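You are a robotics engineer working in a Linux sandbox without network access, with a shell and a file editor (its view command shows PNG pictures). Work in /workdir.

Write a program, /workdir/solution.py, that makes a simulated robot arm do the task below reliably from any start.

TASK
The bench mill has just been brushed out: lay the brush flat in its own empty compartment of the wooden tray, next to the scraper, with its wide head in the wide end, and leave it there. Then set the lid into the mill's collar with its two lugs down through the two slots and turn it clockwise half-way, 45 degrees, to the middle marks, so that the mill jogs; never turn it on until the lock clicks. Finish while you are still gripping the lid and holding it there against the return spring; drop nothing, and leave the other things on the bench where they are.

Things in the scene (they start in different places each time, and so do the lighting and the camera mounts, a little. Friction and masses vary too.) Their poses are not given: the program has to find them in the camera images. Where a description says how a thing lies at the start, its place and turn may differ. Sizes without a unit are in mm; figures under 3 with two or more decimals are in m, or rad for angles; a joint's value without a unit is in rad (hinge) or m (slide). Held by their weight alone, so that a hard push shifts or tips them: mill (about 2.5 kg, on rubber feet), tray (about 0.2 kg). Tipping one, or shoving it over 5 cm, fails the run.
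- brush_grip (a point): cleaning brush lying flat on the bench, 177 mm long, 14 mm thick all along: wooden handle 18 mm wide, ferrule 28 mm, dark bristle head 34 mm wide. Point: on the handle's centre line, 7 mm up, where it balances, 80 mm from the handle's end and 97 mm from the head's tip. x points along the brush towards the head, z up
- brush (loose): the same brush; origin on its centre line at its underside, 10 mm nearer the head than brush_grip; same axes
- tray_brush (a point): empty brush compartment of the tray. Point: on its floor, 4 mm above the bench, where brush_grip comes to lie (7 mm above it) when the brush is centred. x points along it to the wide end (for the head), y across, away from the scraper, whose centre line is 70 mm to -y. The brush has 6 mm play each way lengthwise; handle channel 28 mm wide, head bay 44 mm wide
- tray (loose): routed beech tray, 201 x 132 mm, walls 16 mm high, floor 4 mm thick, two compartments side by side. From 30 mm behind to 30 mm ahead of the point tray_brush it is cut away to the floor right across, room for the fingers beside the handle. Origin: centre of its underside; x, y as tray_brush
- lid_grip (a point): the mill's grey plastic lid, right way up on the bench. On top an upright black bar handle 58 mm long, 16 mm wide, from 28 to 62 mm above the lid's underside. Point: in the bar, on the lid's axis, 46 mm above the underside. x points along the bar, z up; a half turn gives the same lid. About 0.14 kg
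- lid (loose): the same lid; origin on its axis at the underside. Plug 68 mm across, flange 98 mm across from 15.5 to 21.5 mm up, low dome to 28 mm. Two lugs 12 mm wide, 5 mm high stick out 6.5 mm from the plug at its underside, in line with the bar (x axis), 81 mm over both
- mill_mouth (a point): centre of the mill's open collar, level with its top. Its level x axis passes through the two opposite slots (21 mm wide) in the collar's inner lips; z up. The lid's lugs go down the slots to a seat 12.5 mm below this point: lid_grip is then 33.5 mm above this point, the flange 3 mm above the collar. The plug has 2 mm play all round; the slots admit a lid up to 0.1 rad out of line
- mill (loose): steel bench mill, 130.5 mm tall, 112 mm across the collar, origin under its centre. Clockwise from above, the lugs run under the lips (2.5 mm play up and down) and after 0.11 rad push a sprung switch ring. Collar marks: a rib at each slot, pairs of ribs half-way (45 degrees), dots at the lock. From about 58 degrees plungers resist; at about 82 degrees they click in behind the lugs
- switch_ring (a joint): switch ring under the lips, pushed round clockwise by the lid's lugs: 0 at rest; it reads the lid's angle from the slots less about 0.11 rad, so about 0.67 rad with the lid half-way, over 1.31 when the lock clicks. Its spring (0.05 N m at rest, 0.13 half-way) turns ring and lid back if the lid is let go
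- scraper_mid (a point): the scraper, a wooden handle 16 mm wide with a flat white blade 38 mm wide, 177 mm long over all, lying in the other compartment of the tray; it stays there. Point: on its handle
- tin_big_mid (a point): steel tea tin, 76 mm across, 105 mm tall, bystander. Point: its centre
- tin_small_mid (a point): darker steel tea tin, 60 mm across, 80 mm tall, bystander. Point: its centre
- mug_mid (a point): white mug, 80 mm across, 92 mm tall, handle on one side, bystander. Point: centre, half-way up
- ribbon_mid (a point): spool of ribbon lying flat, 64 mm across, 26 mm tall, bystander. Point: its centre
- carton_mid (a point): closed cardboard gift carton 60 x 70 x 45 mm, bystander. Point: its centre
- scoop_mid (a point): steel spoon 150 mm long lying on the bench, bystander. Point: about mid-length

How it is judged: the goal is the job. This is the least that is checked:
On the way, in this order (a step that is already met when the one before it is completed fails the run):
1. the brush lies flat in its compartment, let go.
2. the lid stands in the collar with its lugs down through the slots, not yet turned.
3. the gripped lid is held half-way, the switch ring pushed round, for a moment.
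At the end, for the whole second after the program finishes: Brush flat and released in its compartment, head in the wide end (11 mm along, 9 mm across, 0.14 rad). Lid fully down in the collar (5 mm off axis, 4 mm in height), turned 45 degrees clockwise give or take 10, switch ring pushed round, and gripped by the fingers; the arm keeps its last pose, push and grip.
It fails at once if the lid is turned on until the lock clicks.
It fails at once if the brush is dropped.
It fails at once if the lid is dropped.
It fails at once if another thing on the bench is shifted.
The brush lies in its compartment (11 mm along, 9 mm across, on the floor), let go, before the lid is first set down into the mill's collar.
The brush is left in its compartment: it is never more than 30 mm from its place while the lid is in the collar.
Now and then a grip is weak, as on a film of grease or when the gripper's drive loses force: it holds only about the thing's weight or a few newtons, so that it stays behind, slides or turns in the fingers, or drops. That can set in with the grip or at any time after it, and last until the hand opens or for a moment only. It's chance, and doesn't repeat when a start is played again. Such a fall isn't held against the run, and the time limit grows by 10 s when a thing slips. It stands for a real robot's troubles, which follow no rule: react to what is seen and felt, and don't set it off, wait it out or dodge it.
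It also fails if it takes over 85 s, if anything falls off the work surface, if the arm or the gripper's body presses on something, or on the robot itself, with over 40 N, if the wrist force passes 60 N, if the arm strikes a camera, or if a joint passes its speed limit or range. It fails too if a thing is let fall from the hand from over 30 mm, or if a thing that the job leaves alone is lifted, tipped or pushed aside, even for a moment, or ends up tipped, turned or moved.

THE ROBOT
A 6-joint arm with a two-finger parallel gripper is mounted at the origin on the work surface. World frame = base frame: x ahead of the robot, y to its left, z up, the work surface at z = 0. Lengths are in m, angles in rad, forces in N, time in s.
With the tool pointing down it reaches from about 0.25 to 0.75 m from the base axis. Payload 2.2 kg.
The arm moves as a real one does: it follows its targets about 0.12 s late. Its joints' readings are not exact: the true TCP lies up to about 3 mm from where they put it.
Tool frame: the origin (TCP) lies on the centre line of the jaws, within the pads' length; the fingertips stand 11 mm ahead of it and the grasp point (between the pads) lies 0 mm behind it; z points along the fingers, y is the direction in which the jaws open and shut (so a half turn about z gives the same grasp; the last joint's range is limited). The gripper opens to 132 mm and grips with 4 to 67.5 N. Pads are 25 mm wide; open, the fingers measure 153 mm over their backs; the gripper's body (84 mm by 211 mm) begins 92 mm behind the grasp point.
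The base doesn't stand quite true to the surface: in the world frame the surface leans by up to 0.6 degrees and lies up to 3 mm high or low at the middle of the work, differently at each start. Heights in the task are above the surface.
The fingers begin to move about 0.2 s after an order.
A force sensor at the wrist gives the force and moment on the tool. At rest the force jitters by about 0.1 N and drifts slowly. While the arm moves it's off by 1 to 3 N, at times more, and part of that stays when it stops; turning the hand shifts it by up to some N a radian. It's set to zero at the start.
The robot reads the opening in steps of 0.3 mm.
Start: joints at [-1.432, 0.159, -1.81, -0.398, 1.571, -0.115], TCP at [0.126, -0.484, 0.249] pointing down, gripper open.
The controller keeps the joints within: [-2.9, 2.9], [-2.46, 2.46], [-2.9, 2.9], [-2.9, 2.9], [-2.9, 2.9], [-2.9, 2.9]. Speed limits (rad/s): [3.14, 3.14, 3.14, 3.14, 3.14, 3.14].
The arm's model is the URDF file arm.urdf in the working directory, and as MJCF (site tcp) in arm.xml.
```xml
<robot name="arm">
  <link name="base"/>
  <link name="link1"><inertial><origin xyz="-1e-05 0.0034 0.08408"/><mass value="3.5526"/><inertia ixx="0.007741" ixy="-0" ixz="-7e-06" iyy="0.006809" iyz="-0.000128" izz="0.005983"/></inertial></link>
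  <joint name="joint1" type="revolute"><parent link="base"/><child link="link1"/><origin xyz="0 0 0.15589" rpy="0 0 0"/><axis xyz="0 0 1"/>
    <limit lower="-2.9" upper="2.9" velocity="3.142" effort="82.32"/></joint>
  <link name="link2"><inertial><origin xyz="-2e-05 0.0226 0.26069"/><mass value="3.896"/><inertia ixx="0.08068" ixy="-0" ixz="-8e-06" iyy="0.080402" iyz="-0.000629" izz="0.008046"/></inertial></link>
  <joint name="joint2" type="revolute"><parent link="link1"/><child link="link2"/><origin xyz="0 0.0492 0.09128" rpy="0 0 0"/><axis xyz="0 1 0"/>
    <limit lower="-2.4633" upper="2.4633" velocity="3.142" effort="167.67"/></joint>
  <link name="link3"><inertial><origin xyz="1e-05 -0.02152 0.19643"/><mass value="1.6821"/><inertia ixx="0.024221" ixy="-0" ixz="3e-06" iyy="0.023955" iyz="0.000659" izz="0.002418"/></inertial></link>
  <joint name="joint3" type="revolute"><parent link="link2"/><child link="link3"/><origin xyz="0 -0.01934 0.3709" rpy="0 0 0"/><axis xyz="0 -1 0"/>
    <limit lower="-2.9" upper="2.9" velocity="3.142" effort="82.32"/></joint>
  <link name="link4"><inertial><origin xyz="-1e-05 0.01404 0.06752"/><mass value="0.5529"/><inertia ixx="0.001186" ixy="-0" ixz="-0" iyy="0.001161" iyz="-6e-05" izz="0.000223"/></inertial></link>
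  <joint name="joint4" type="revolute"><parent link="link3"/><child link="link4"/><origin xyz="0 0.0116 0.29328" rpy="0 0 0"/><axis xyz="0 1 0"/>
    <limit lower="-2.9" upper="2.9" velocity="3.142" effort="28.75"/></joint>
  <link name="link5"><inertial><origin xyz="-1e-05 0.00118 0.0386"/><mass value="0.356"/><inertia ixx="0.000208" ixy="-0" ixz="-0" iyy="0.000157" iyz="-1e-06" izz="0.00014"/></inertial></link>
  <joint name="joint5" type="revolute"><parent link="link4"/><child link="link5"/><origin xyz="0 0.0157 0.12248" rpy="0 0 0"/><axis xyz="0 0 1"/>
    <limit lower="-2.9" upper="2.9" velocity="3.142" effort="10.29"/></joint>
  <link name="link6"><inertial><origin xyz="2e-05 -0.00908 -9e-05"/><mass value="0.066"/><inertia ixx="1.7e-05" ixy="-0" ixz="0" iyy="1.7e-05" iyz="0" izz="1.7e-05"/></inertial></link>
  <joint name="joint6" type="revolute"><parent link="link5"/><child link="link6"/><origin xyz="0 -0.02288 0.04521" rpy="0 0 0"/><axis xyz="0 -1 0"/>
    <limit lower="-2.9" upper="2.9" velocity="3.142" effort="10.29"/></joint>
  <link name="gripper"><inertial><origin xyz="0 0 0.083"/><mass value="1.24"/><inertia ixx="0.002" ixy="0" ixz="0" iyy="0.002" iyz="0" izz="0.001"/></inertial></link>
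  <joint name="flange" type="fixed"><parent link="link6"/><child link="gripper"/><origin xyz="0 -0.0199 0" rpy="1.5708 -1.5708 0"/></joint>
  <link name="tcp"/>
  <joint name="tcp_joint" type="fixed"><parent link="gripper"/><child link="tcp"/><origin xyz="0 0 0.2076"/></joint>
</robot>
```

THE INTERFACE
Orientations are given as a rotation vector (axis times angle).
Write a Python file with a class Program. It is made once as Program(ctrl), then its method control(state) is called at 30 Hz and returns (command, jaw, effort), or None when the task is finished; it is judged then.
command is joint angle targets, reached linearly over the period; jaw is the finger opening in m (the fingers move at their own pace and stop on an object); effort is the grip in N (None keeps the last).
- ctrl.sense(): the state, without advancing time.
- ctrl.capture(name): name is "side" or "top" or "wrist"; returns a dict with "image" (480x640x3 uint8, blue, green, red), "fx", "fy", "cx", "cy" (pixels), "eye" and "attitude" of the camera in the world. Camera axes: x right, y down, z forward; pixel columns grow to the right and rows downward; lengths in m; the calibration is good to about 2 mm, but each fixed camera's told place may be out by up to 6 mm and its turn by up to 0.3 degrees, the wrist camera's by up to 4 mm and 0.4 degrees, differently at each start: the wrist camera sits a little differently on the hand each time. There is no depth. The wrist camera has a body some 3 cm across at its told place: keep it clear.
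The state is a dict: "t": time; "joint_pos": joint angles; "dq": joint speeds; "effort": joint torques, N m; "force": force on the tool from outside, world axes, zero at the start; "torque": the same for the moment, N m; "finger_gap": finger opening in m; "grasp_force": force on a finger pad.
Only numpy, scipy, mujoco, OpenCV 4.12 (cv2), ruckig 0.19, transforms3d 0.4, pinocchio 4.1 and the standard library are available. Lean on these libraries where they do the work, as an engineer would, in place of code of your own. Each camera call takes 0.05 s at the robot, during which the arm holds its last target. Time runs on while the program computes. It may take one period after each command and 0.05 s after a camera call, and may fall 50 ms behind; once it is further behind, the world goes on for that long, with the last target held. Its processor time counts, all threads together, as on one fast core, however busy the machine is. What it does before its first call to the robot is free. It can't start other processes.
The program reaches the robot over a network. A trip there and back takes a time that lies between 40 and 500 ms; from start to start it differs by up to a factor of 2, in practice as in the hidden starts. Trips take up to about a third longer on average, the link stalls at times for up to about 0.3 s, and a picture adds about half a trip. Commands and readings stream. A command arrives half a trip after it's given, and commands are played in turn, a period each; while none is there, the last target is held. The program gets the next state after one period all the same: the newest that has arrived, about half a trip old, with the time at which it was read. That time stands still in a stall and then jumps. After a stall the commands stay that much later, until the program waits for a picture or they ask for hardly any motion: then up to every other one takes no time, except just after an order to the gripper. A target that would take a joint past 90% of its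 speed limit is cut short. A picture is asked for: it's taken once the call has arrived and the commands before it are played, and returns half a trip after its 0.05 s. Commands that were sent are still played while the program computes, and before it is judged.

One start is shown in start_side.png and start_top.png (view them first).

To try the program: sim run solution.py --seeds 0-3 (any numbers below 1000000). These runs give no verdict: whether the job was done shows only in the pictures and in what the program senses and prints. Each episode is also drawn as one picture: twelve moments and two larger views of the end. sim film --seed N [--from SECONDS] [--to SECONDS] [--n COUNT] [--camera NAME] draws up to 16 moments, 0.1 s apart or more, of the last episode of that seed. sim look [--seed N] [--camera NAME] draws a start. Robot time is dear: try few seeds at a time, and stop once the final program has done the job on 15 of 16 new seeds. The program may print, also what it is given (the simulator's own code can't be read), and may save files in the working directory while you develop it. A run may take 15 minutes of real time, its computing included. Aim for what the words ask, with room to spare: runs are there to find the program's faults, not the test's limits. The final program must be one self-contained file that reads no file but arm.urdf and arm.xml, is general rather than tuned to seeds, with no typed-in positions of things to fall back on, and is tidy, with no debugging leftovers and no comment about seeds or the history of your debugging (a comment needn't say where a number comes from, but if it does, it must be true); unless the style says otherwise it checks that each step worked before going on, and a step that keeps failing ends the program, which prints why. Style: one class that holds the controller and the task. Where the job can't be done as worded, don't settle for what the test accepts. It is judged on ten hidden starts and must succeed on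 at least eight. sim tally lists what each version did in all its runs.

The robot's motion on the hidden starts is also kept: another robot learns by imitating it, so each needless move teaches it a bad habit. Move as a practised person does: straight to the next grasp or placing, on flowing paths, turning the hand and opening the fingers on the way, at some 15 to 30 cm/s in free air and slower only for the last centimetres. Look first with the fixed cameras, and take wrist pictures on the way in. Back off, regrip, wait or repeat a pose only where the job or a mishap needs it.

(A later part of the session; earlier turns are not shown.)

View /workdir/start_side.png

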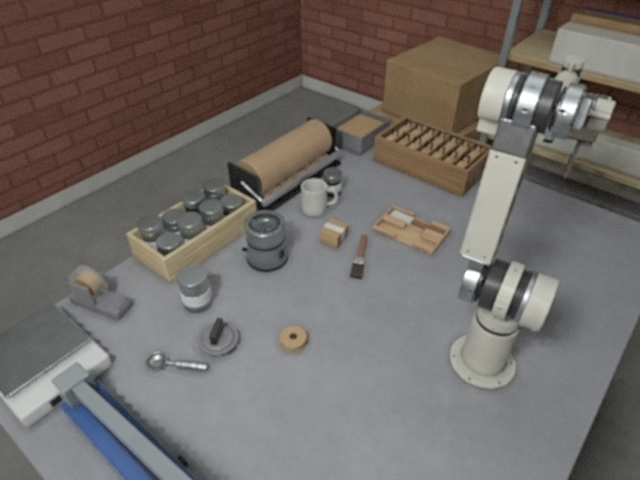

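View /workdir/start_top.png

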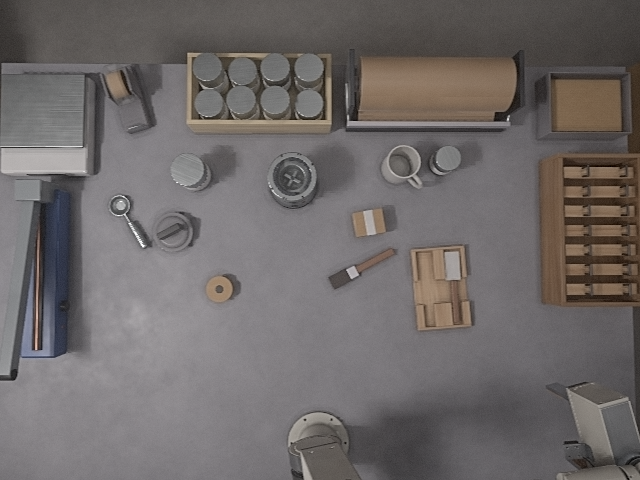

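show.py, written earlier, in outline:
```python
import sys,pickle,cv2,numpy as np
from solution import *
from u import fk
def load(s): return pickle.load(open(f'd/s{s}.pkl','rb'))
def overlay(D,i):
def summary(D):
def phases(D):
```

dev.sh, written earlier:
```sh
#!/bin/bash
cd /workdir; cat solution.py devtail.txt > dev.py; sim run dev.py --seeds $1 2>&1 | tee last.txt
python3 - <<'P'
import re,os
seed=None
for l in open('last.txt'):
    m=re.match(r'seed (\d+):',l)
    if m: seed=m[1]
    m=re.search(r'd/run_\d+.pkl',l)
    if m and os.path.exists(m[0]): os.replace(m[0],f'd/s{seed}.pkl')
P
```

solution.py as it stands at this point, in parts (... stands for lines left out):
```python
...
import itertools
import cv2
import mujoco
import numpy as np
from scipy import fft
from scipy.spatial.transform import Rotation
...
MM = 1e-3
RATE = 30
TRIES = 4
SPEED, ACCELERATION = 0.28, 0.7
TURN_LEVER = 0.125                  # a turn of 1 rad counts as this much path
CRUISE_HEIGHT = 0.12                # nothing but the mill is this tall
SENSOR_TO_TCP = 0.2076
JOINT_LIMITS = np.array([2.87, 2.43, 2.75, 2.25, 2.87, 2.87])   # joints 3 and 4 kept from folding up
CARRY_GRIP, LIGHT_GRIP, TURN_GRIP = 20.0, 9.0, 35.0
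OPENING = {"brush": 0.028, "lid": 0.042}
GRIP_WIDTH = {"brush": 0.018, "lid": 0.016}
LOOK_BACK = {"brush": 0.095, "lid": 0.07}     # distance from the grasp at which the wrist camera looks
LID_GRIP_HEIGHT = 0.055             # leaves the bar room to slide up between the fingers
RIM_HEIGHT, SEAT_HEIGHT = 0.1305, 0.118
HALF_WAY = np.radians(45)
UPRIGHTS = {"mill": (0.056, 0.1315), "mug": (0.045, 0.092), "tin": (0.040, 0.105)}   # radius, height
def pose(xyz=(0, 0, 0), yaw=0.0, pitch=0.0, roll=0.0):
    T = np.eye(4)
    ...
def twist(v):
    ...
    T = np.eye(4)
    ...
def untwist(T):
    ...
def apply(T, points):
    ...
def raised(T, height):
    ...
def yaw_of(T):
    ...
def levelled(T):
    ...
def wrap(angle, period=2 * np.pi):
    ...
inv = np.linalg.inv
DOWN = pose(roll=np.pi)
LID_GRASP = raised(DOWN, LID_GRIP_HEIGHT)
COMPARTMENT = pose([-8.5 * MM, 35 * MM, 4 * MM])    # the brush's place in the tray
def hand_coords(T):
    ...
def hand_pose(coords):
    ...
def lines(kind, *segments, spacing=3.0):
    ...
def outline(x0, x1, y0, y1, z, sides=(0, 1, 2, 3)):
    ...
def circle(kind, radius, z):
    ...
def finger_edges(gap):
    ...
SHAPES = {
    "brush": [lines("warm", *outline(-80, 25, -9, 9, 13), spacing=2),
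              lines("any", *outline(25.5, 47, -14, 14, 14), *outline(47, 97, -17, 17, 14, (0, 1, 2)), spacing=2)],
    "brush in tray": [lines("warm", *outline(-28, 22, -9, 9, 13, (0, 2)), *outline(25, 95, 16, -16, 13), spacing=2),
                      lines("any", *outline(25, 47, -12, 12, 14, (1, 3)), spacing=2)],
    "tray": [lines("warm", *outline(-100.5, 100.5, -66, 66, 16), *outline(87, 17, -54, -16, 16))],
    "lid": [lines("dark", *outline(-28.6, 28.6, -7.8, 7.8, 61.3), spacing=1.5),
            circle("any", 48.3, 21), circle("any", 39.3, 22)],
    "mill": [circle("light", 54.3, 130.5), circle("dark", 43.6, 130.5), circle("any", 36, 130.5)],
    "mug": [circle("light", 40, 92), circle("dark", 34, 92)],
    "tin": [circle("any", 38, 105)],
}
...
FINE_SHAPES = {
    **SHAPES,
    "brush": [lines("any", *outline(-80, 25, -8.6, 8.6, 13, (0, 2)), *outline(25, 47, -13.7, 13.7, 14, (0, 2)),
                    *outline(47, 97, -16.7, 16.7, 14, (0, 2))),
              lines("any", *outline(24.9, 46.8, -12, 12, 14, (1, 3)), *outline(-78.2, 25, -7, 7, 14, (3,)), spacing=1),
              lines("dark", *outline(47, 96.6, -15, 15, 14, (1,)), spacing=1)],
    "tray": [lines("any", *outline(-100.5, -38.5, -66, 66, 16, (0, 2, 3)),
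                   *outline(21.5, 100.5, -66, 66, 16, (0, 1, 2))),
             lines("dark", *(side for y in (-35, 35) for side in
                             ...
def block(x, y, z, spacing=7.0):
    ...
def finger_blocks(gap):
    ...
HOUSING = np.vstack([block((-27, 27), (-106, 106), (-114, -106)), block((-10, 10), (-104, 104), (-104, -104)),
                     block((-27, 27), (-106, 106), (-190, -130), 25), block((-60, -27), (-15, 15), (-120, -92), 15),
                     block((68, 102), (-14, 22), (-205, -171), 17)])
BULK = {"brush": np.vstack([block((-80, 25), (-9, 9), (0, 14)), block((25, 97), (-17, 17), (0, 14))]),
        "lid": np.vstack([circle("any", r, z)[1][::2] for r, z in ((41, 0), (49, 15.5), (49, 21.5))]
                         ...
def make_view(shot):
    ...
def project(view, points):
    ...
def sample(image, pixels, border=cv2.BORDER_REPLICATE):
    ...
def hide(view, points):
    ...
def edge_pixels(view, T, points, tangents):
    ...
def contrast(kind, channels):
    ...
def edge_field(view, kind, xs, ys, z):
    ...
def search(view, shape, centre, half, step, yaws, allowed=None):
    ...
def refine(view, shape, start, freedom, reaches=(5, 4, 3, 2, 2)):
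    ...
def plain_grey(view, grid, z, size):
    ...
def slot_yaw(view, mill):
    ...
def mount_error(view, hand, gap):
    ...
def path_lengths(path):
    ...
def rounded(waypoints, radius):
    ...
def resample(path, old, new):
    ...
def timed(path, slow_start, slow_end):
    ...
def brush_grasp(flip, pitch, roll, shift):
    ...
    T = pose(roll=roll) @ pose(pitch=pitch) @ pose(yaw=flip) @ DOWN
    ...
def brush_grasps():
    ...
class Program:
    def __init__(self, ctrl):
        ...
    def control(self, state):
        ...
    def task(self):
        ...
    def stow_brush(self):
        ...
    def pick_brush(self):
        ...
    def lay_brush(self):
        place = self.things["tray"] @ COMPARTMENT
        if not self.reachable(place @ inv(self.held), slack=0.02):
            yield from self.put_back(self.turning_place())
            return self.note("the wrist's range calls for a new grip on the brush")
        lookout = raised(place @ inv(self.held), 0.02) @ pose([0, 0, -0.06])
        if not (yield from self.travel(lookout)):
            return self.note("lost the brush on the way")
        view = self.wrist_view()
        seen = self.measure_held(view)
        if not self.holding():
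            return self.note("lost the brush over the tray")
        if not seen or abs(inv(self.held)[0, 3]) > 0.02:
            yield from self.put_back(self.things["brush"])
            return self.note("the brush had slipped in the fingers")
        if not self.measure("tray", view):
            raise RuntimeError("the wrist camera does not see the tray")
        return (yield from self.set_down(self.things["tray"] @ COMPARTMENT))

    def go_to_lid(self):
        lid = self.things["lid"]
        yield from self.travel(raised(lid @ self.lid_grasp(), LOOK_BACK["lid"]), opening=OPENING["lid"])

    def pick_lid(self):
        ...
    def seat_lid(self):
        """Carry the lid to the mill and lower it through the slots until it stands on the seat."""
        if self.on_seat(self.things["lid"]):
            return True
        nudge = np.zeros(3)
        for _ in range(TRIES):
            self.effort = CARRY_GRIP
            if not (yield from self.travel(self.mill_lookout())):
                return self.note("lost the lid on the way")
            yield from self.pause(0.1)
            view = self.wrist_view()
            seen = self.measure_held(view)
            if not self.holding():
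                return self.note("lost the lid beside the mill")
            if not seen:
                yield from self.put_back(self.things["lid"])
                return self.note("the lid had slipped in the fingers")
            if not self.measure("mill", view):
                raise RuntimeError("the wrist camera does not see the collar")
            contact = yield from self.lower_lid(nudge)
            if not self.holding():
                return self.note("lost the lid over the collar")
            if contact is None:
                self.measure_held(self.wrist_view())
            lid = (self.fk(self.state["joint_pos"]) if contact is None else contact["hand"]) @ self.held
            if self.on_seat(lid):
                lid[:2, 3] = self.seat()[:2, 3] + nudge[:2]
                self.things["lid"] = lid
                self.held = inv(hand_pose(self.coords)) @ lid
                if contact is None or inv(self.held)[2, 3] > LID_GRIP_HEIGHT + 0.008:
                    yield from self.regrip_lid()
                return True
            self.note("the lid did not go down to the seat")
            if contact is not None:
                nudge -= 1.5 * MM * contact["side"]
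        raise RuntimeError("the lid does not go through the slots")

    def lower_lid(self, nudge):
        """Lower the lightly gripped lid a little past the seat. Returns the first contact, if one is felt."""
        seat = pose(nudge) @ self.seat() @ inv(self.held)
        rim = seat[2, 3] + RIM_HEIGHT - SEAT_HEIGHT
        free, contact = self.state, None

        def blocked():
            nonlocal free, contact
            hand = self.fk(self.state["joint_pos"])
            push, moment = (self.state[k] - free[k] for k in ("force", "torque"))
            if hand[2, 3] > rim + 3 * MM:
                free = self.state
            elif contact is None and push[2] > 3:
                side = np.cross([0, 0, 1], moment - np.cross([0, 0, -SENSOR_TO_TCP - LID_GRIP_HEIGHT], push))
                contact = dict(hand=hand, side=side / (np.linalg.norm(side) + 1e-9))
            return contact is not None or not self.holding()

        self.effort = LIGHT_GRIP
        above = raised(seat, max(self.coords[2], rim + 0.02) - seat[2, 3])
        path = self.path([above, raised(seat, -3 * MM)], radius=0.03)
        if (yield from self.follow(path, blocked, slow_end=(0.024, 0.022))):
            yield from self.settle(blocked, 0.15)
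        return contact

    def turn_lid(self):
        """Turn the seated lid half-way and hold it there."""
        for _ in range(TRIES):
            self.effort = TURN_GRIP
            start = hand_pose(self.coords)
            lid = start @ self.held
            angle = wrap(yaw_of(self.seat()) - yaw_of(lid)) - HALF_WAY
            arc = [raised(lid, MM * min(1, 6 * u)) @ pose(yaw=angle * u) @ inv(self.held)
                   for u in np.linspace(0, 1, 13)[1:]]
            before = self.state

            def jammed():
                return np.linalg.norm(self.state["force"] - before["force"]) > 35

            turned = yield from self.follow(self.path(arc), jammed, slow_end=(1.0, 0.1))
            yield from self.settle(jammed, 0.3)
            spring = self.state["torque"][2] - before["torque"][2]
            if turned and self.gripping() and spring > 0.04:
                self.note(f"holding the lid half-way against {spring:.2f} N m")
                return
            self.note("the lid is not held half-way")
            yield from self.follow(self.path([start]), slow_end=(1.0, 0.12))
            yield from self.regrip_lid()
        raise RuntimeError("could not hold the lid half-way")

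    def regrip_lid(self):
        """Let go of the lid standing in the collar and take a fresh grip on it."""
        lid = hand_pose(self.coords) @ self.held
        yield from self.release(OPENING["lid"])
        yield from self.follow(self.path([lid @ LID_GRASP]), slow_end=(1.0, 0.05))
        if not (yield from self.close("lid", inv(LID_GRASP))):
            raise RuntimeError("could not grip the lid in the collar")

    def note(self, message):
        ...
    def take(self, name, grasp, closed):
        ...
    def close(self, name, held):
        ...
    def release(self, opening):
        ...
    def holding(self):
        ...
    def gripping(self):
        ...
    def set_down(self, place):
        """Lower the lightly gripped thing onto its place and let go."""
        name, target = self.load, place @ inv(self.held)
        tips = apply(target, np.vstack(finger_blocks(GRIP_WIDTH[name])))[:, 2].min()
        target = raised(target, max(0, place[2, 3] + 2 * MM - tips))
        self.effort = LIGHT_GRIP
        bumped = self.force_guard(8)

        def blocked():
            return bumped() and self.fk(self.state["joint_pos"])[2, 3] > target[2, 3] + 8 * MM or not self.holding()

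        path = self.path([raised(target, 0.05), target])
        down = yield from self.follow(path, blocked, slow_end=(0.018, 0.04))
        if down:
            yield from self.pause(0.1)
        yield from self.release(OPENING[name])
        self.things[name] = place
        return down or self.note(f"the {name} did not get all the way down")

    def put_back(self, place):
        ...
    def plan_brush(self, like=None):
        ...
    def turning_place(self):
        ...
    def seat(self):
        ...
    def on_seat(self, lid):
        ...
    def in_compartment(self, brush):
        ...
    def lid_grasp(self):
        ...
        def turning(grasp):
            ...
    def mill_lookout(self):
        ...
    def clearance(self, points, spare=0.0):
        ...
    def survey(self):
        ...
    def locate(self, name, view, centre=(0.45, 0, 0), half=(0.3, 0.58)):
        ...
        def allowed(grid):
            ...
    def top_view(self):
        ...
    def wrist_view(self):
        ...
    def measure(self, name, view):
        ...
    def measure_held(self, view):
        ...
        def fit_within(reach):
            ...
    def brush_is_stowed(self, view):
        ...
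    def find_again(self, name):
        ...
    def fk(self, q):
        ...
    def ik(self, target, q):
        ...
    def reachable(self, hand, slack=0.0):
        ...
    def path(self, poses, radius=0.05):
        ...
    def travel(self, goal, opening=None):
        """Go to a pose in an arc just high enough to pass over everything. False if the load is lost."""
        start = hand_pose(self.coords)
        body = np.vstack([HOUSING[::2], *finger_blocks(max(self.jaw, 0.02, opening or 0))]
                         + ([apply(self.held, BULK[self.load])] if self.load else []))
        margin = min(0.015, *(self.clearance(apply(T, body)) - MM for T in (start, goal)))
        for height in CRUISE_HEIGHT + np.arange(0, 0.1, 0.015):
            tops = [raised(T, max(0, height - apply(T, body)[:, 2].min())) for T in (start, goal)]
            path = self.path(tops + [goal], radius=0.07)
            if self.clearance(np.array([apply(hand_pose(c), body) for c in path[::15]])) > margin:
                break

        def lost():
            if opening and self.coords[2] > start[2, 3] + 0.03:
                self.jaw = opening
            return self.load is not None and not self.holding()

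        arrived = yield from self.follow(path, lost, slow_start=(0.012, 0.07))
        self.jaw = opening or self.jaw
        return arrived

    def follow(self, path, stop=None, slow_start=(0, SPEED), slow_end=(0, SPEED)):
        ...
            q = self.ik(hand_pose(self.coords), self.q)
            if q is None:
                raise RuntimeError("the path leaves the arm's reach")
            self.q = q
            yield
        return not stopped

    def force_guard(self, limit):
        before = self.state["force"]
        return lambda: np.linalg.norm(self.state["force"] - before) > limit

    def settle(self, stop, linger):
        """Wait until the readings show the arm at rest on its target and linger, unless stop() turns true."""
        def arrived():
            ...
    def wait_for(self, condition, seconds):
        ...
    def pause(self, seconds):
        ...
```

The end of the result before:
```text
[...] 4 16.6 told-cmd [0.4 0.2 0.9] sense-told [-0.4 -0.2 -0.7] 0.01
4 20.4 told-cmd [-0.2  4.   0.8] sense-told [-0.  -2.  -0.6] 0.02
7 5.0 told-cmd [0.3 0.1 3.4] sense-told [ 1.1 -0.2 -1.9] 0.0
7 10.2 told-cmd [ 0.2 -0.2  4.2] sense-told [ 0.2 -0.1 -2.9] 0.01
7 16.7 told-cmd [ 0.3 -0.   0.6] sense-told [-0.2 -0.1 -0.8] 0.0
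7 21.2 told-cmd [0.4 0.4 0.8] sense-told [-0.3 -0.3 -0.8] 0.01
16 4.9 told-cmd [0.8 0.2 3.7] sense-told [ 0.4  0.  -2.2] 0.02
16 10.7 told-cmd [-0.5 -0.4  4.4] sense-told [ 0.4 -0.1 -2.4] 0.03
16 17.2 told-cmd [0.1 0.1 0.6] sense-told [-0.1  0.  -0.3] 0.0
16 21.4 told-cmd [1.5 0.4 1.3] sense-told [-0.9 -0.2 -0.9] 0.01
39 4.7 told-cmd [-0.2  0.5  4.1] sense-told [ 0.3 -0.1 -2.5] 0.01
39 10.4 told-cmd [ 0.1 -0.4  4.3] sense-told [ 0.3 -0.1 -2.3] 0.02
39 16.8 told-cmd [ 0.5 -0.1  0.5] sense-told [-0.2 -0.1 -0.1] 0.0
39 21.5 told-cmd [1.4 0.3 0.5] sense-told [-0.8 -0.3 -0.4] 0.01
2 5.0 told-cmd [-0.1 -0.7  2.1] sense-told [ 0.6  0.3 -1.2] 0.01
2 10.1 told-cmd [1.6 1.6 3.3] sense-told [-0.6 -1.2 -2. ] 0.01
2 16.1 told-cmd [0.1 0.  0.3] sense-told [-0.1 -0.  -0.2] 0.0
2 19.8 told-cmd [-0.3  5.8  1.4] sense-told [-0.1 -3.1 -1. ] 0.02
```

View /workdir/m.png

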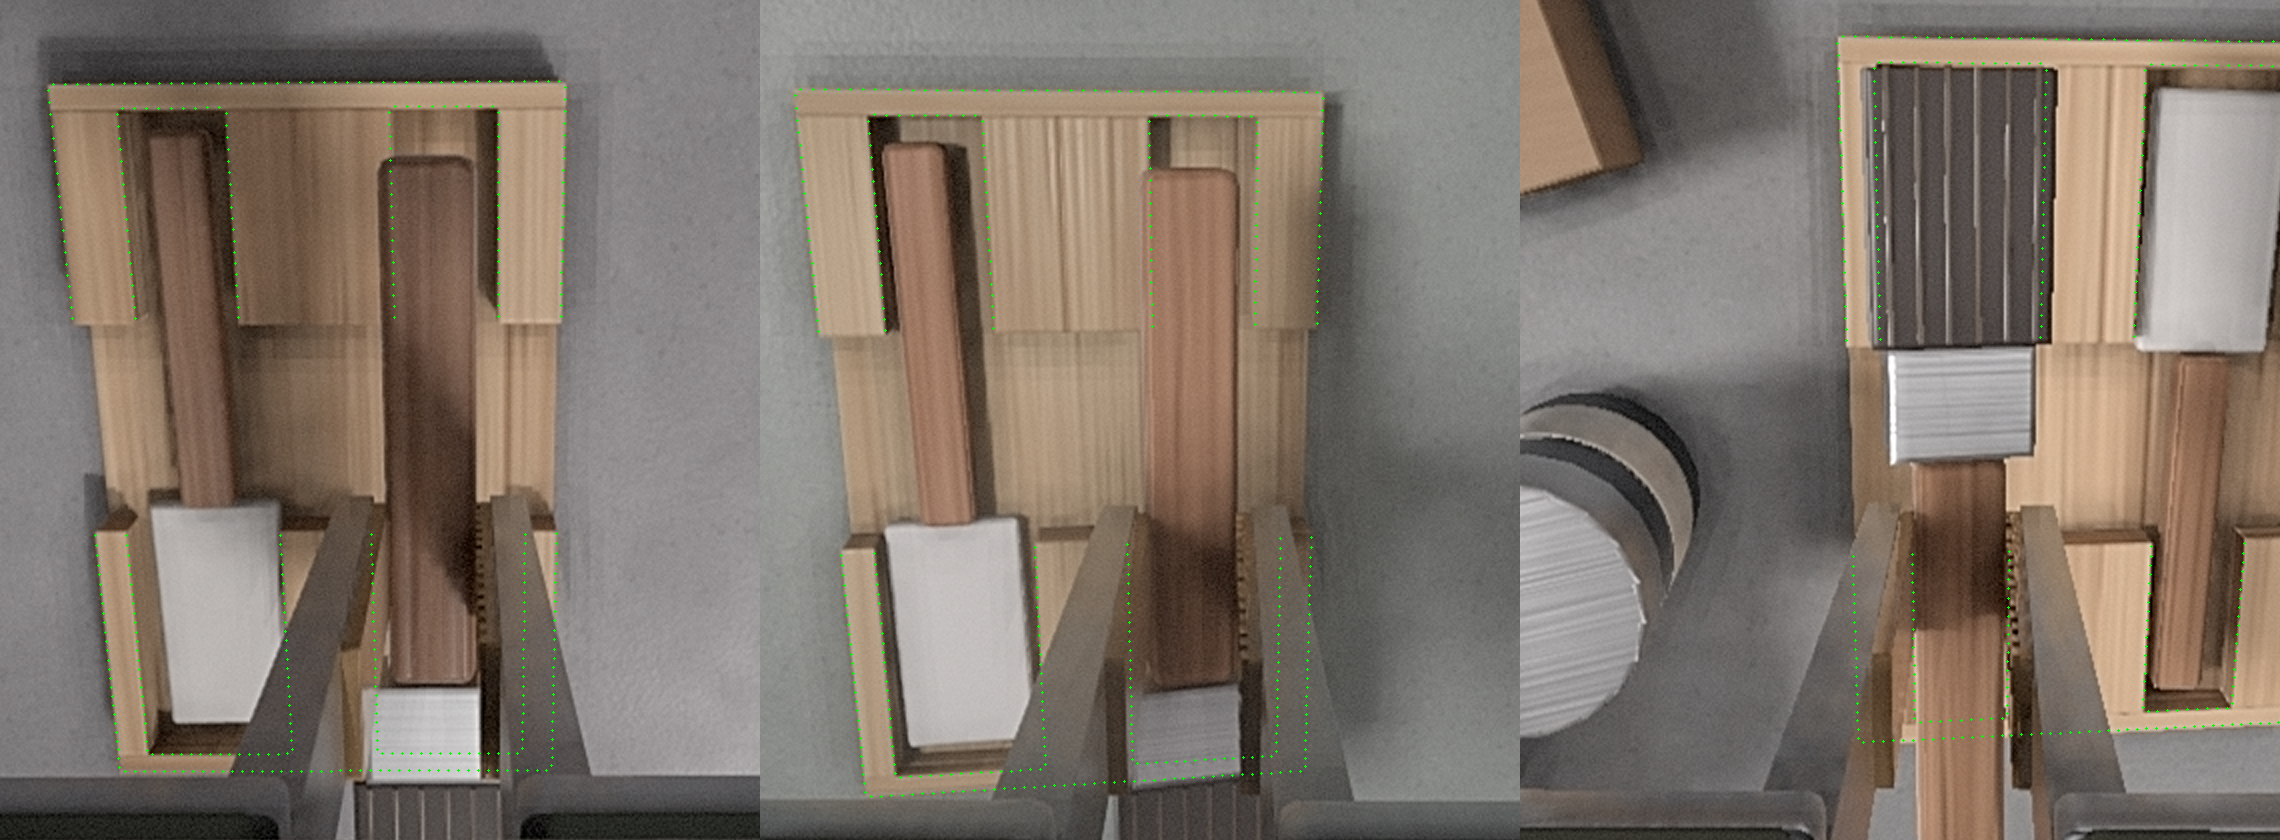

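```bash
cd /workdir; python3 - <<'E'
s=open('solution.py').read()
def rep(a,b,n=1):
    global s
    assert s.count(a)>=1,a
    s=s.replace(a,b)
rep('''            yield from self.pause(0.1)
            view = self.wrist_view()''','''            view = self.wrist_view()''')
rep('''        self.jaw = opening or self.jaw
        return arrived''','''        self.jaw = opening or self.jaw
        yield from self.pause(0.17)     # the arm trails its target, and a picture follows
        return arrived''')
rep('''            yield from self.settle(blocked, 0.15)
''','''            yield from self.settle(blocked, 0.15)
        if contact is not None and self.on_seat(contact["hand"] @ self.held):
            yield from self.pause(0.2)
''')
rep('''                self.held = inv(hand_pose(self.coords)) @ lid
''','''                self.held = inv(self.unloaded()) @ lid
''')
rep('''            start = hand_pose(self.coords)
            lid = start @ self.held
''','''            start = self.unloaded()
            lid = start @ self.held
''')
rep('''raised(lid, MM * min(1, 6 * u)) @ pose(yaw=angle * u) @ inv(self.held)
                   for u in np.linspace(0, 1, 13)[1:]]''','''raised(lid, 0.5 * MM) @ pose(yaw=angle * u) @ inv(self.held) for u in np.linspace(0, 1, 13)]''')
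rep('''        lid = hand_pose(self.coords) @ self.held
        yield from self.release''','''        lid = self.things["lid"]
        yield from self.release''')
rep('''    def force_guard(self''','''    def unloaded(self):
        """The commanded hand at the height where it really is, so that it no longer presses down."""
        return raised(hand_pose(self.coords), self.fk(self.state["joint_pos"])[2, 3] - self.coords[2])

    def force_guard(self''')
open('solution.py','w').write(s)
E
./dev.sh 7,16 | grep -v drawn; python3 rep.py 7 16; python3 -c "
from show import *
for s in (7,16):
  D=load(s);t=[l['st']['t'] for l in D['log'] if 'set_down/pause' in l['where']][0];print(s);trace(D,t+.1,t+.6,3)
  t=[l['st']['t'] for l in D['log'] if 'turn_lid' in l['where']][0];trace(D,t-.4,t+3,5)"
```

```text
seed 7: ran (27.89 s, 0.25 s of it while the program computed)
  peaks (forces smoothed over 0.04 s; joint_speed as a share of its limit): {'wrist_N': 22.04, 'joint_speed': 0.65}
  printed:
    26.2 s: holding the lid half-way against 0.31 N m
    d/run_4078975.pkl
seed 16: ran (27.08 s, 0.9 s of it while the program computed)
  peaks (forces smoothed over 0.04 s; joint_speed as a share of its limit): {'wrist_N': 20.74, 'joint_speed': 0.42}
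  printed:
    7.6 s: lost the brush on the way
    12.3 s: lost the brush on the way
    17.8 s: lost the brush on the way
    24.0 s: no firm grip on the brush
    Giving up: could not get the brush into the tray
    d/run_4179835.pkl
2 run
== seed 7 mount [array([-0.4, -1.8, -2. ]), array([-0. , -1.8, -2.3]), array([-0.2, -1.8, -1.8])] top [-2.5 -1.2  1.7] []
    brush2 z1.7 f0.97 | brush3 z-0.4 f0.87 x-0.0 y-0.4 | tray3 z-3.3 f0.94 | tray4 z-3.3 f0.99 | lid5 z2.3 f0.81 | lid6 z2.3 f0.72 x-0.0 y0.1 | mill6 z2.3 f0.68 | stow [0.79] | top [('tray', 0.93), ('mill', 0.89), ('mug', 0.92), ('brush', 0.79), ('lid', 0.66), ('tin', 0.98)]
    pick_brush/travel 4.5s F[ 2  2 -1] | pick_brush/take 2.4s F[ 1 -2 -1] | lay_brush/travel 2.8s F[ 3 -1 -2] gap17.8-17.8 | lay_brush/set_down 2.6s F[-2  2 16] | go_to_lid/travel 3.5s F[0 0 4] | pick_lid/take 2.9s F[-2 -1 -3] | seat_lid/travel 2.1s F[ 1  2 -6] | seat_lid/lower_lid 3.0s F[-3 -1 12] dev1.9 touch+4.0 | turn_lid 2.1s F[ 1 -4  8] |  0.0s F[0 0 0]
== seed 16 mount [array([-2.2, -1.4, -3. ]), array([-1.9, -1.5, -3.1]), array([-1.9, -1.5, -3.1]), array([-1.9, -1.5, -3. ]), array([-1.9, -1.5, -3.1]), array([-1.9, -1.5, -3. ]), array([-1.9, -1.5, -3. ]), array([-2. , -1.5, -3. ]), array([-1.9, -1.5, -3. ])] top [2.6 5.9 4.1] [(185, 'lost the brush on the way'), (295, 'lost the brush on the way'), (433, 'lost the brush on the way')]
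    brush2 z4.1 f1.00 | brush3 z4.1 f0.68 | brush4 z4.3 f0.96 | brush5 z4.1 f0.69 | brush6 z4.5 f0.98 | brush7 z4.1 f0.71 | brush8 z5.1 f0.94 | brush9 z4.1 f0.70 | stow [] | top [('tray', 0.92), ('mill', 0.87), ('mug', 0.87), ('brush', 0.79), ('lid', 0.63), ('tin', 0.95)]
    pick_brush/travel 4.5s F[3 1 1] | pick_brush/take 2.1s F[-3  0  0] | lay_brush/travel 0.9s F[-1  0  3] gap17.8-0.5 | find_again 0.6s F[2 0 1] | pick_brush/travel 1.4s F[-1  0 -2] | pick_brush/take 2.1s F[ 2 -1  3] | lay_brush/travel 0.4s F[-3  8 28] gap16.8-8.0 | find_again 1.1s F[  1   0 -14] | pick_brush/travel 1.3s F[1 1 0] | pick_brush/take 2.1s F[0 2 3] | lay_brush/travel 0.9s F[-2  2 10] gap16.8-0.5 | find_again 0.7s F[ 0 -2  2] | pick_brush/travel 1.4s F[ 0  0 -2] | pick_brush/take 3.9s F[-1  1  9] | find_again 1.2s F[-1 -1  1] |  0.0s F[0 0 0]
7
11.65 _down/release/wait_for [ 408.7 -163.2   14.7] [ 408.5 -164.1   23.9] 170.6 [-0.3 -0.8 -0.5] [-1.7  4.   1. ] 17.8 9.0
11.73 _down/release/wait_for [ 408.7 -163.2   14.7] [ 408.3 -164.    21.9] 170.6 [-0.8 -1.6 -0.7] [-0.1  4.3  1.4] 17.8 9.0
11.82 _down/release/wait_for [ 408.7 -163.2   14.7] [ 408.3 -164.    21.4] 170.7 [-0.6 -1.2 -0.6] [-1.   4.7  1.3] 17.8 9.0
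11.93 _down/release/wait_for [ 408.7 -163.2   14.7] [ 408.9 -164.3   21. ] 170.7 [-0.2 -1.3  0. ] [-1.2  3.1  1.4] 17.8 9.0
23.63 er_lid/settle/wait_for [577.2 141.4 170. ] [577.3 141.1 178.4] 3.0 [-0.8  0.2 -1.4] [2.2 1.  1.5] 16.0 9.0
23.78 er_lid/settle/wait_for [577.2 141.4 170. ] [577.3 141.1 175. ] 3.0 [-0.8  0.4 -1.9] [2.  0.9 0.8] 16.0 9.0
23.94 at_lid/lower_lid/pause [577.2 141.4 170. ] [578.8 141.3 173.9] 3.0 [-3.4 -0.2  8.9] [ 2.1 63.1  2.2] 16.0 9.0
24.13 turn_lid/follow [577.2 141.4 172.9] [579.4 141.4 173.8] 3.0 [-7.8 -1.2 14.3] [-21.3 158.    3. ] 16.0 9.0
24.29 turn_lid/follow [577.2 141.4 174.4] [579.4 141.4 173.8] 3.0 [-8.2 -1.1 14.6] [-22.  161.6   3.4] 16.0 9.0
24.46 turn_lid/follow [577.1 141.4 174.4] [579.4 141.4 173.8] 3.0 [-8.2 -1.3 14.9] [-22.4 168.1   2.3] 15.7 35.0
24.63 turn_lid/follow [577.1 141.4 174.4] [579.4 141.4 173.8] 2.1 [-6.7 -0.8 15.2] [-10.  117.8  14.3] 15.7 35.0
24.79 turn_lid/follow [577.1 141.4 174.4] [579.3 141.3 173.8] -2.4 [-2.2 -1.8 15.1] [-25.4  25.1  18.9] 15.7 35.0
24.96 turn_lid/follow [577.1 141.4 174.4] [579.3 141.2 173.8] -9.7 [-1.  -2.  14.3] [-53.7  -1.   20.7] 15.7 35.0
25.12 turn_lid/follow [577.1 141.4 174.4] [579.3 141.  173.8] -17.3 [-3.  -3.1 15.3] [-79.3  52.2  24.3] 15.7 35.0
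25.29 rn_lid/settle/wait_for [577.1 141.4 174.4] [579.2 140.9 173.8] -24.9 [-1.7 -3.4 16.7] [-89.7  40.8  25.5] 15.7 35.0
25.46 rn_lid/settle/wait_for [577.1 141.4 174.4] [579.2 140.9 173.8] -32.6 [-1.9 -4.3 16.3] [-97.6  53.3  26.9] 15.7 35.0
25.62 rn_lid/settle/wait_for [577.1 141.4 174.4] [579.1 140.9 173.8] -39.0 [-5.4 -5.  20.3] [-119.9  130.7   32.5] 15.7 35.0
25.81 rn_lid/settle/wait_for [577.1 141.4 174.4] [579.1 140.9 173.8] -41.6 [-6.  -4.2 20.7] [-119.7  141.7   31.8] 15.7 35.0
25.93 rn_lid/settle/wait_for [577.1 141.4 174.4] [579.1 140.9 173.8] -41.7 [-5.8 -4.3 20.7] [-119.7  142.5   32.5] 15.7 35.0
26.13 rn_lid/settle/wait_for [577.1 141.4 174.4] [579.1 140.9 173.8] -41.8 [-5.8 -4.3 20.7] [-119.6  143.9   33.2] 15.7 35.0
Traceback (most recent call last):
  File "<string>", line 4, in <module>
    D=load(s);t=[l['st']['t'] for l in D['log'] if 'set_down/pause' in l['where']][0];print(s);trace(D,t+.1,t+.6,3)
                ~~~~~~~~~~~~~~~~~~~~~~~~~~~~~~~~~~~~~~~~~~~~~~~~~~~~~~~~~~~~~~~~~~^^^
IndexError: list index out of range
```

```bash
cd /workdir; sim film --seed 16 --from 6.4 --to 7.9 --n 12 --camera wrist; python3 -c "
from show import *
D=load(16);trace(D,6.3,7.7,1);print();trace(D,11.5,12.8,2);print();trace(D,21.5,24,3)
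for f in D['fits']:
  if f[5]=='brush': print(f[0],f[3][:3,3]*1e3,np.degrees(yaw_of(f[3])))
print(D['things']['mill'][:3,3]*1e3)"
```

```bash
cd /workdir; cp $(ls -t pics/part_*_16.png | head -1) m.png
```

View /workdir/m.png

```text
picture: /workdir/pics/part_1_16.png
6.31 sh/take/close/wait_for [500.6 116.8  21.9] [500.4 118.3  25.2] 5.3 [ 0.8  0.4 -0.2] [26.5 -2.4  1.7] 28.1 0.0
6.33 sh/take/close/wait_for [500.6 116.8  21.9] [500.3 117.9  24.2] 5.3 [1.4 0.3 0.3] [26.5 -2.1  1.7] 28.1 0.0
6.37 sh/take/close/wait_for [500.6 116.8  21.9] [500.3 117.5  23.1] 5.2 [1.1 0.3 0. ] [26.5 -0.4  1.7] 28.1 0.0
6.37 sh/take/close/wait_for [500.6 116.8  21.9] [500.3 117.5  23.1] 5.2 [1.1 0.3 0. ] [26.5 -0.4  1.7] 28.1 0.0
6.37 sh/take/close/wait_for [500.6 116.8  21.9] [500.3 117.5  23.1] 5.2 [1.1 0.3 0. ] [26.5 -0.4  1.7] 28.1 0.0
6.37 sh/take/close/wait_for [500.6 116.8  21.9] [500.3 117.5  23.1] 5.2 [1.1 0.3 0. ] [26.5 -0.4  1.7] 28.1 0.0
6.51 sh/take/close/wait_for [500.6 116.8  21.9] [500.4 116.8  21.8] 5.2 [ 1.1  0.6 -0. ] [27.6 -2.4  2.6] 28.1 0.0
6.54 sh/take/close/wait_for [500.6 116.8  21.9] [500.5 116.8  21.8] 5.2 [1.  0.8 0.1] [28.7 -2.7  0.9] 28.1 0.0
6.58 sh/take/close/wait_for [500.6 116.8  21.9] [500.6 116.7  21.8] 5.2 [0.8 0.9 0. ] [28.  -2.1  1. ] 26.8 0.0
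6.61 sh/take/close/wait_for [500.6 116.8  21.9] [500.6 116.7  21.8] 5.2 [ 0.9  0.9 -0.1] [29.  -1.7  1.2] 21.9 0.0
6.64 ay_brush/travel/follow [500.6 116.8  22.3] [500.6 116.7  21.9] 5.2 [ 1.2  0.6 -0.3] [26.8 -5.3  1.6] 17.8 19.8
6.67 ay_brush/travel/follow [500.6 116.8  22.9] [500.6 116.7  21.9] 5.2 [ 0.8  1.  -0.2] [30.1 -3.4  2.2] 17.5 19.7
6.70 ay_brush/travel/follow [500.6 116.8  24.1] [500.6 116.7  21.9] 5.2 [ 1.   0.9 -0.1] [30.3 -3.3  2.5] 17.5 19.7
6.73 ay_brush/travel/follow [500.6 116.8  25.7] [500.6 116.7  21.9] 5.2 [ 1.   0.9 -0.2] [30.2 -4.3  1.5] 17.5 19.7
6.76 ay_brush/travel/follow [500.6 116.8  27.8] [500.6 116.7  21.9] 5.2 [ 1.   0.9 -0.2] [30.9 -4.2  2.2] 17.5 19.7
6.79 ay_brush/travel/follow [500.6 116.8  30.1] [500.6 116.7  21.9] 5.2 [ 1.1  1.  -0.1] [29.6 -4.3  2.9] 17.5 19.7
6.83 ay_brush/travel/follow [500.6 116.8  32.6] [500.7 116.7  21.9] 5.2 [0.4 1.  2.7] [25.  12.5 -2.2] 17.5 20.1
6.88 ay_brush/travel/follow [500.6 116.8  35.5] [500.7 116.7  22. ] 5.2 [0.1 0.9 2.3] [24.  13.5 -2.2] 17.5 20.1
6.91 ay_brush/travel/follow [500.6 116.8  38.9] [500.7 116.7  22. ] 5.2 [0.1 0.9 2.4] [23.3 12.5 -3.1] 17.5 20.1
6.92 ay_brush/travel/follow [500.6 116.8  43. ] [500.7 116.7  22. ] 5.2 [0.3 0.9 2.6] [22.7 12.7 -2. ] 17.5 20.1
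6.96 ay_brush/travel/follow [500.6 116.8  47.8] [500.7 116.7  22. ] 5.2 [0.2 1.  2.6] [22.3 12.5 -2.5] 17.5 20.1
7.00 ay_brush/travel/follow [500.6 116.8  53.5] [500.7 116.7  22. ] 5.2 [0.2 0.9 2.5] [22.6 12.7 -1.4] 17.5 20.1
7.03 ay_brush/travel/follow [500.6 116.8  59.9] [500.7 116.7  22. ] 5.2 [0.2 0.9 2.5] [22.2 12.5 -1.2] 17.5 20.1
7.07 ay_brush/travel/follow [500.6 116.8  67.1] [500.7 116.7  22. ] 5.2 [0.1 0.9 2.5] [23.6 13.2 -2.5] 17.5 20.1
7.10 ay_brush/travel/follow [500.6 116.8  75.1] [500.7 116.7  22. ] 5.2 [0.1 0.9 2.5] [23.6 12.4 -2.7] 17.5 20.1
7.13 ay_brush/travel/follow [500.6 116.8  83.7] [500.7 116.7  22. ] 5.2 [0.2 1.1 2.5] [22.9 13.  -2.1] 17.5 20.1
7.16 ay_brush/travel/follow [500.6 116.7  92.6] [500.7 116.7  22.1] 5.2 [1.9 1.5 1.5] [ 34.3 -20.3   4.9] 17.5 20.1
7.19 ay_brush/travel/follow [500.5 116.5 101.5] [500.2 116.6  22.5] 5.2 [1.2 1.5 1. ] [ 33.5 -17.2   4.2] 17.3 20.1
7.24 ay_brush/travel/follow [500.5 116.2 108.4] [500.1 116.6  25. ] 5.2 [1.4 1.7 0.9] [ 42.  -10.7   2.8] 9.3 0.0
7.28 ay_brush/travel/follow [500.5 115.8 113.6] [499.2 116.3  26.7] 5.2 [1.9 2.  0.6] [ 41.  -14.1   4.7] 4.6 0.0
7.32 ay_brush/travel/follow [500.4 115.4 117.1] [498.  116.   29.2] 5.2 [ 0.8 -0.4 -0.8] [24.9 -2.7  2.8] 1.8 0.0
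7.35 ay_brush/travel/follow [500.4 115.2 119. ] [497.3 115.8  31.9] 5.2 [ 0.7  0.6 -0.6] [28.7 -0.9  1. ] 1.0 0.0
7.36 ay_brush/travel/follow [500.4 115.2 119.3] [497.2 115.8  32.7] 5.2 [ 0.9  0.4 -0.8] [24.7 -2.7  1. ] 0.8 0.0
7.37 ay_brush/travel/follow [500.4 115.2 119.3] [497.  115.7  33.5] 5.2 [ 1.3  0.  -0.1] [24.8 -4.5  1.5] 0.8 0.0
7.40 lay_brush/travel/pause [500.4 115.2 119.3] [496.4 115.7  37.1] 5.2 [ 1.   0.3 -0.8] [31.6  0.6  0.8] 0.5 0.0
7.47 lay_brush/travel/pause [500.4 115.2 119.3] [496.  115.5  48.1] 5.2 [-0.2 -0.9 -0.4] [27.5 -3.2  1. ] 0.5 0.0
7.52 lay_brush/travel/pause [500.4 115.2 119.3] [496.  115.5  55.8] 5.2 [-0.8 -1.4 -0.3] [28.6 -3.2  2.6] 0.5 0.0
7.55 lay_brush/travel/pause [500.4 115.2 119.3] [496.1 115.6  62.9] 5.2 [-0.8 -0.  -0.8] [29.7 -2.7  2.4] 0.5 0.0
7.58 lay_brush/travel/pause [500.4 115.2 119.3] [496.2 115.6  70.6] 5.2 [-0.4 -0.  -0.9] [27.2 -2.4  1.7] 0.5 0.0
7.60 rush/find_again/follow [500.4 115.2 119.6] [496.3 115.6  74.7] 5.2 [-0.  -0.4  0.1] [27.8 -3.3  2.8] 0.5 0.0
7.63 rush/find_again/follow [500.4 115.2 120.3] [496.6 115.7  83.2] 5.2 [ 1.   1.5 -0. ] [29.2 -3.4  1.9] 0.5 0.0
7.66 rush/find_again/follow [500.4 115.2 121.5] [496.9 115.8  89.6] 5.2 [ 0.3  1.4 -0.2] [27.6 -1.4  1.9] 0.5 0.0
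7.69 rush/find_again/follow [500.4 115.2 123.2] [497.5 115.8  97.6] 5.2 [ 2.3  0.7 -0.5] [28.4 -3.   1.7] 0.5 0.0

11.50 sh/take/close/wait_for [501.1 108.9  22.7] [501.1 110.6  26.2] 4.1 [ 1.3  0.9 -0.9] [28.9 -1.7  1.6] 28.1 0.0
11.57 sh/take/close/wait_for [501.1 108.9  22.7] [500.9 109.6  23.8] 4.0 [ 1.4  0.3 -0.3] [29.4 -1.9  2.5] 28.1 0.0
11.64 sh/take/close/wait_for [501.1 108.9  22.7] [500.9 109.1  22.7] 4.0 [ 0.8  0.6 -0.6] [30.8 -1.6  1.1] 28.1 0.0
11.69 sh/take/close/wait_for [501.1 108.9  22.7] [501.  108.9  22.6] 4.0 [ 0.9  0.6 -0.4] [30.6 -1.9  2.4] 28.1 0.0
11.77 sh/take/close/wait_for [501.1 108.9  22.7] [501.2 108.9  22.7] 4.0 [ 0.9  0.6 -0.2] [30.5 -1.9  1.7] 26.8 0.0
11.80 sh/take/close/wait_for [501.1 108.9  22.7] [501.2 108.9  22.7] 4.0 [ 1.   0.7 -0.1] [31.2 -2.6  1.8] 21.9 0.0
11.88 ay_brush/travel/follow [501.1 108.9  23.7] [501.8 108.8  23.1] 4.0 [-0.7  0.9  7.8] [-10.7  39.6  -9.5] 16.0 18.1
11.94 ay_brush/travel/follow [501.1 108.9  26.5] [501.9 108.8  23.2] 4.0 [-1.   1.2  7.3] [-9.9 37.8 -8.3] 16.0 18.0
12.03 ay_brush/travel/follow [501.1 108.9  29.3] [503.3 109.2  24.3] 4.0 [-1.9  8.1 30. ] [11.7 20.4 -4.5] 9.3 21.1
12.09 lay_brush/travel/pause [501.1 108.9  29.3] [504.1 109.2  24.8] 4.0 [ 0.5  3.5 18.4] [-27.9  -6.6   1.5] 5.9 9.7
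12.16 lay_brush/travel/pause [501.1 108.9  29.3] [504.  108.9  24.7] 4.0 [ 0.8  1.4 14.1] [-39.4  -7.    2. ] 7.0 7.0
12.23 lay_brush/travel/pause [501.1 108.9  29.3] [503.9 108.9  24.6] 4.0 [ 0.4  1.  11.6] [-36.8   0.9   0.4] 8.0 5.6
12.30 rush/find_again/follow [501.1 108.9  30.3] [503.9 108.9  24.6] 4.0 [ 1.5  1.1 12.9] [-44.6 -20.2   5.1] 8.0 6.3
12.36 rush/find_again/follow [501.1 108.9  33.4] [503.  108.7  24.6] 4.0 [0.9 0.5 9.3] [-30.4 -12.4   3.3] 8.3 4.6
12.43 rush/find_again/follow [501.1 108.9  39.6] [501.4 108.4  25.4] 4.0 [0.6 0.6 2.1] [30.7 -1.6  1.5] 2.6 1.3
12.51 rush/find_again/follow [501.1 108.9  49. ] [500.4 108.3  25.8] 4.0 [0.8 1.  0.4] [38.  -0.4  0.5] 0.5 0.1
12.57 rush/find_again/follow [501.1 108.9  61.4] [500.1 108.2  26.2] 4.0 [ 1.   0.9 -0.1] [34.9 -1.4  0.3] 0.5 0.0
12.59 rush/find_again/follow [501.1 108.9  76.6] [500.1 108.2  26.4] 4.0 [ 0.8  0.3 -0.2] [28.8 -3.4  1.2] 0.5 0.0
12.69 rush/find_again/follow [501.1 108.9  92.4] [499.7 108.3  28. ] 4.0 [ 1.3  0.6 -0.9] [32.5 -3.9  2.5] 0.5 0.0
12.72 rush/find_again/follow [501.1 108.9 106. ] [499.4 108.2  29.1] 4.0 [ 1.5  0.2 -0.9] [31.4 -3.5  3. ] 0.5 0.0

21.54 pick_brush/take/follow [500.1  98.3  24.8] [499.4 106.5  41.5] 2.9 [ 0.  -0.1 -0.7] [35.9 -2.4  2.4] 28.1 0.0
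21.66 sh/take/close/wait_for [500.1  98.2  24.6] [500.  104.   37.1] 2.8 [1.2 1.5 0.7] [35.  -2.4  2.1] 28.1 0.0
21.75 sh/take/close/wait_for [500.1  98.2  24.6] [500.4 102.1  33.3] 2.8 [1.5 0.7 0.6] [35.7 -2.9  2. ] 28.1 0.0
21.80 sh/take/close/wait_for [500.1  98.2  24.6] [500.3 101.   30.9] 2.7 [0.8 0.8 0.7] [35.3 -1.8  1.5] 28.1 0.0
21.93 sh/take/close/wait_for [500.1  98.2  24.6] [499.9  98.8  25.5] 2.7 [ 0.9  0.9 -0. ] [36.2 -1.6  0.6] 28.1 0.0
22.05 sh/take/close/wait_for [500.1  98.2  24.6] [500.   98.3  24.5] 2.7 [ 0.4  0.6 -0. ] [35.4 -0.3  0.5] 28.1 0.0
22.15 sh/take/close/wait_for [500.1  98.2  24.6] [500.2  98.2  24.6] 2.7 [0.7 0.8 0.3] [34.8 -0.3  1.7] 20.1 0.0
22.23 close/release/wait_for [500.1  98.2  24.6] [500.4  98.2  24.8] 2.7 [-0.7  1.6  6.8] [ -2.2  35.3 -14. ] 5.2 16.8
22.35 close/release/wait_for [500.1  98.2  24.6] [500.6  98.   24.9] 2.7 [-0.8  0.9  5.3] [  0.2  30.4 -11.6] 4.9 16.5
22.44 close/release/wait_for [500.1  98.2  24.6] [500.6  98.   24.9] 2.7 [-0.9  0.9  5.2] [  0.   30.4 -11.1] 4.9 16.5
22.54 close/release/wait_for [500.1  98.2  24.6] [500.6  98.   24.9] 2.7 [-0.7  0.9  5.1] [  0.1  30.  -11.9] 4.9 16.5
22.64 close/release/wait_for [500.1  98.2  24.6] [500.6  98.   24.9] 2.7 [-0.8  1.   5.2] [ -0.6  30.5 -11.1] 4.9 16.5
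22.74 close/release/wait_for [500.1  98.2  24.6] [500.5  98.   24.8] 2.7 [ 0.5  0.9 -0.2] [38.7 -1.5  0.8] 18.1 0.0
22.83 sh/take/close/wait_for [500.1  98.2  24.6] [500.5  98.   24.8] 2.7 [1.  1.1 0.1] [37.5 -3.9  0.4] 26.6 0.0
22.94 sh/take/close/wait_for [500.1  98.2  24.6] [500.5  98.   24.8] 2.7 [ 0.7  0.8 -0.1] [37.9 -2.4  0.9] 27.9 0.0
23.04 sh/take/close/wait_for [500.1  98.2  24.6] [500.5  98.   24.8] 2.7 [ 0.8  0.8 -0.2] [38.  -1.   1.3] 27.9 0.0
23.15 sh/take/close/wait_for [500.1  98.2  24.6] [500.5  98.   24.8] 2.7 [ 0.8  0.8 -0.1] [36.9 -1.7  0.8] 28.1 0.0
23.23 sh/take/close/wait_for [500.1  98.2  24.6] [500.5  98.   24.8] 2.7 [ 0.7  0.7 -0.1] [37.8 -1.5  0.3] 28.1 0.0
23.35 sh/take/close/wait_for [500.1  98.2  24.6] [500.5  98.   24.8] 2.7 [ 0.8  0.7 -0. ] [36.8 -1.9  2.1] 14.7 0.0
23.45 close/release/wait_for [500.1  98.2  24.6] [500.6  98.1  25. ] 2.7 [1.1 1.9 5.9] [20.4 -5.3 -0.5] 3.4 17.6
23.52 close/release/wait_for [500.1  98.2  24.6] [500.6  98.1  25. ] 2.7 [0.7 1.8 5.9] [16.3  2.1 -1.2] 3.4 17.3
23.64 close/release/wait_for [500.1  98.2  24.6] [500.6  98.1  25. ] 2.7 [0.7 1.8 5.7] [16.9 -0.7 -1.8] 3.4 17.3
23.73 close/release/wait_for [500.1  98.2  24.6] [500.6  98.1  25. ] 2.7 [0.8 1.7 5.8] [16.  -0.4 -0.9] 3.4 17.3
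23.85 close/release/wait_for [500.1  98.2  24.6] [500.6  98.1  24.9] 2.7 [1.9 1.9 1.8] [ 40.1 -10.1   4.1] 3.9 0.7
23.94 close/release/wait_for [500.1  98.2  24.6] [500.5  98.   24.8] 2.7 [ 0.6  0.7 -0.4] [36.8  0.8  0.7] 20.1 0.0
1 [498.1 109.    0. ] -174.82537709365806
2 [500.7 114.9   4.1] -174.80424848973345
3 [501.5 104.1   4.1] -174.1959699710872
4 [501.3 106.7   4.3] -176.0152216905086
5 [502.2  97.1   4.1] -174.46810567415775
6 [502.8  98.6   4.5] -177.02068868830986
7 [499.4  92.9   4.1] -174.71613907303524
8 [500.3  95.1   5.1] -177.3261029640355
9 [500.   86.4   4.1] -174.62303460338674
[535.2  12.7   4.1]
```

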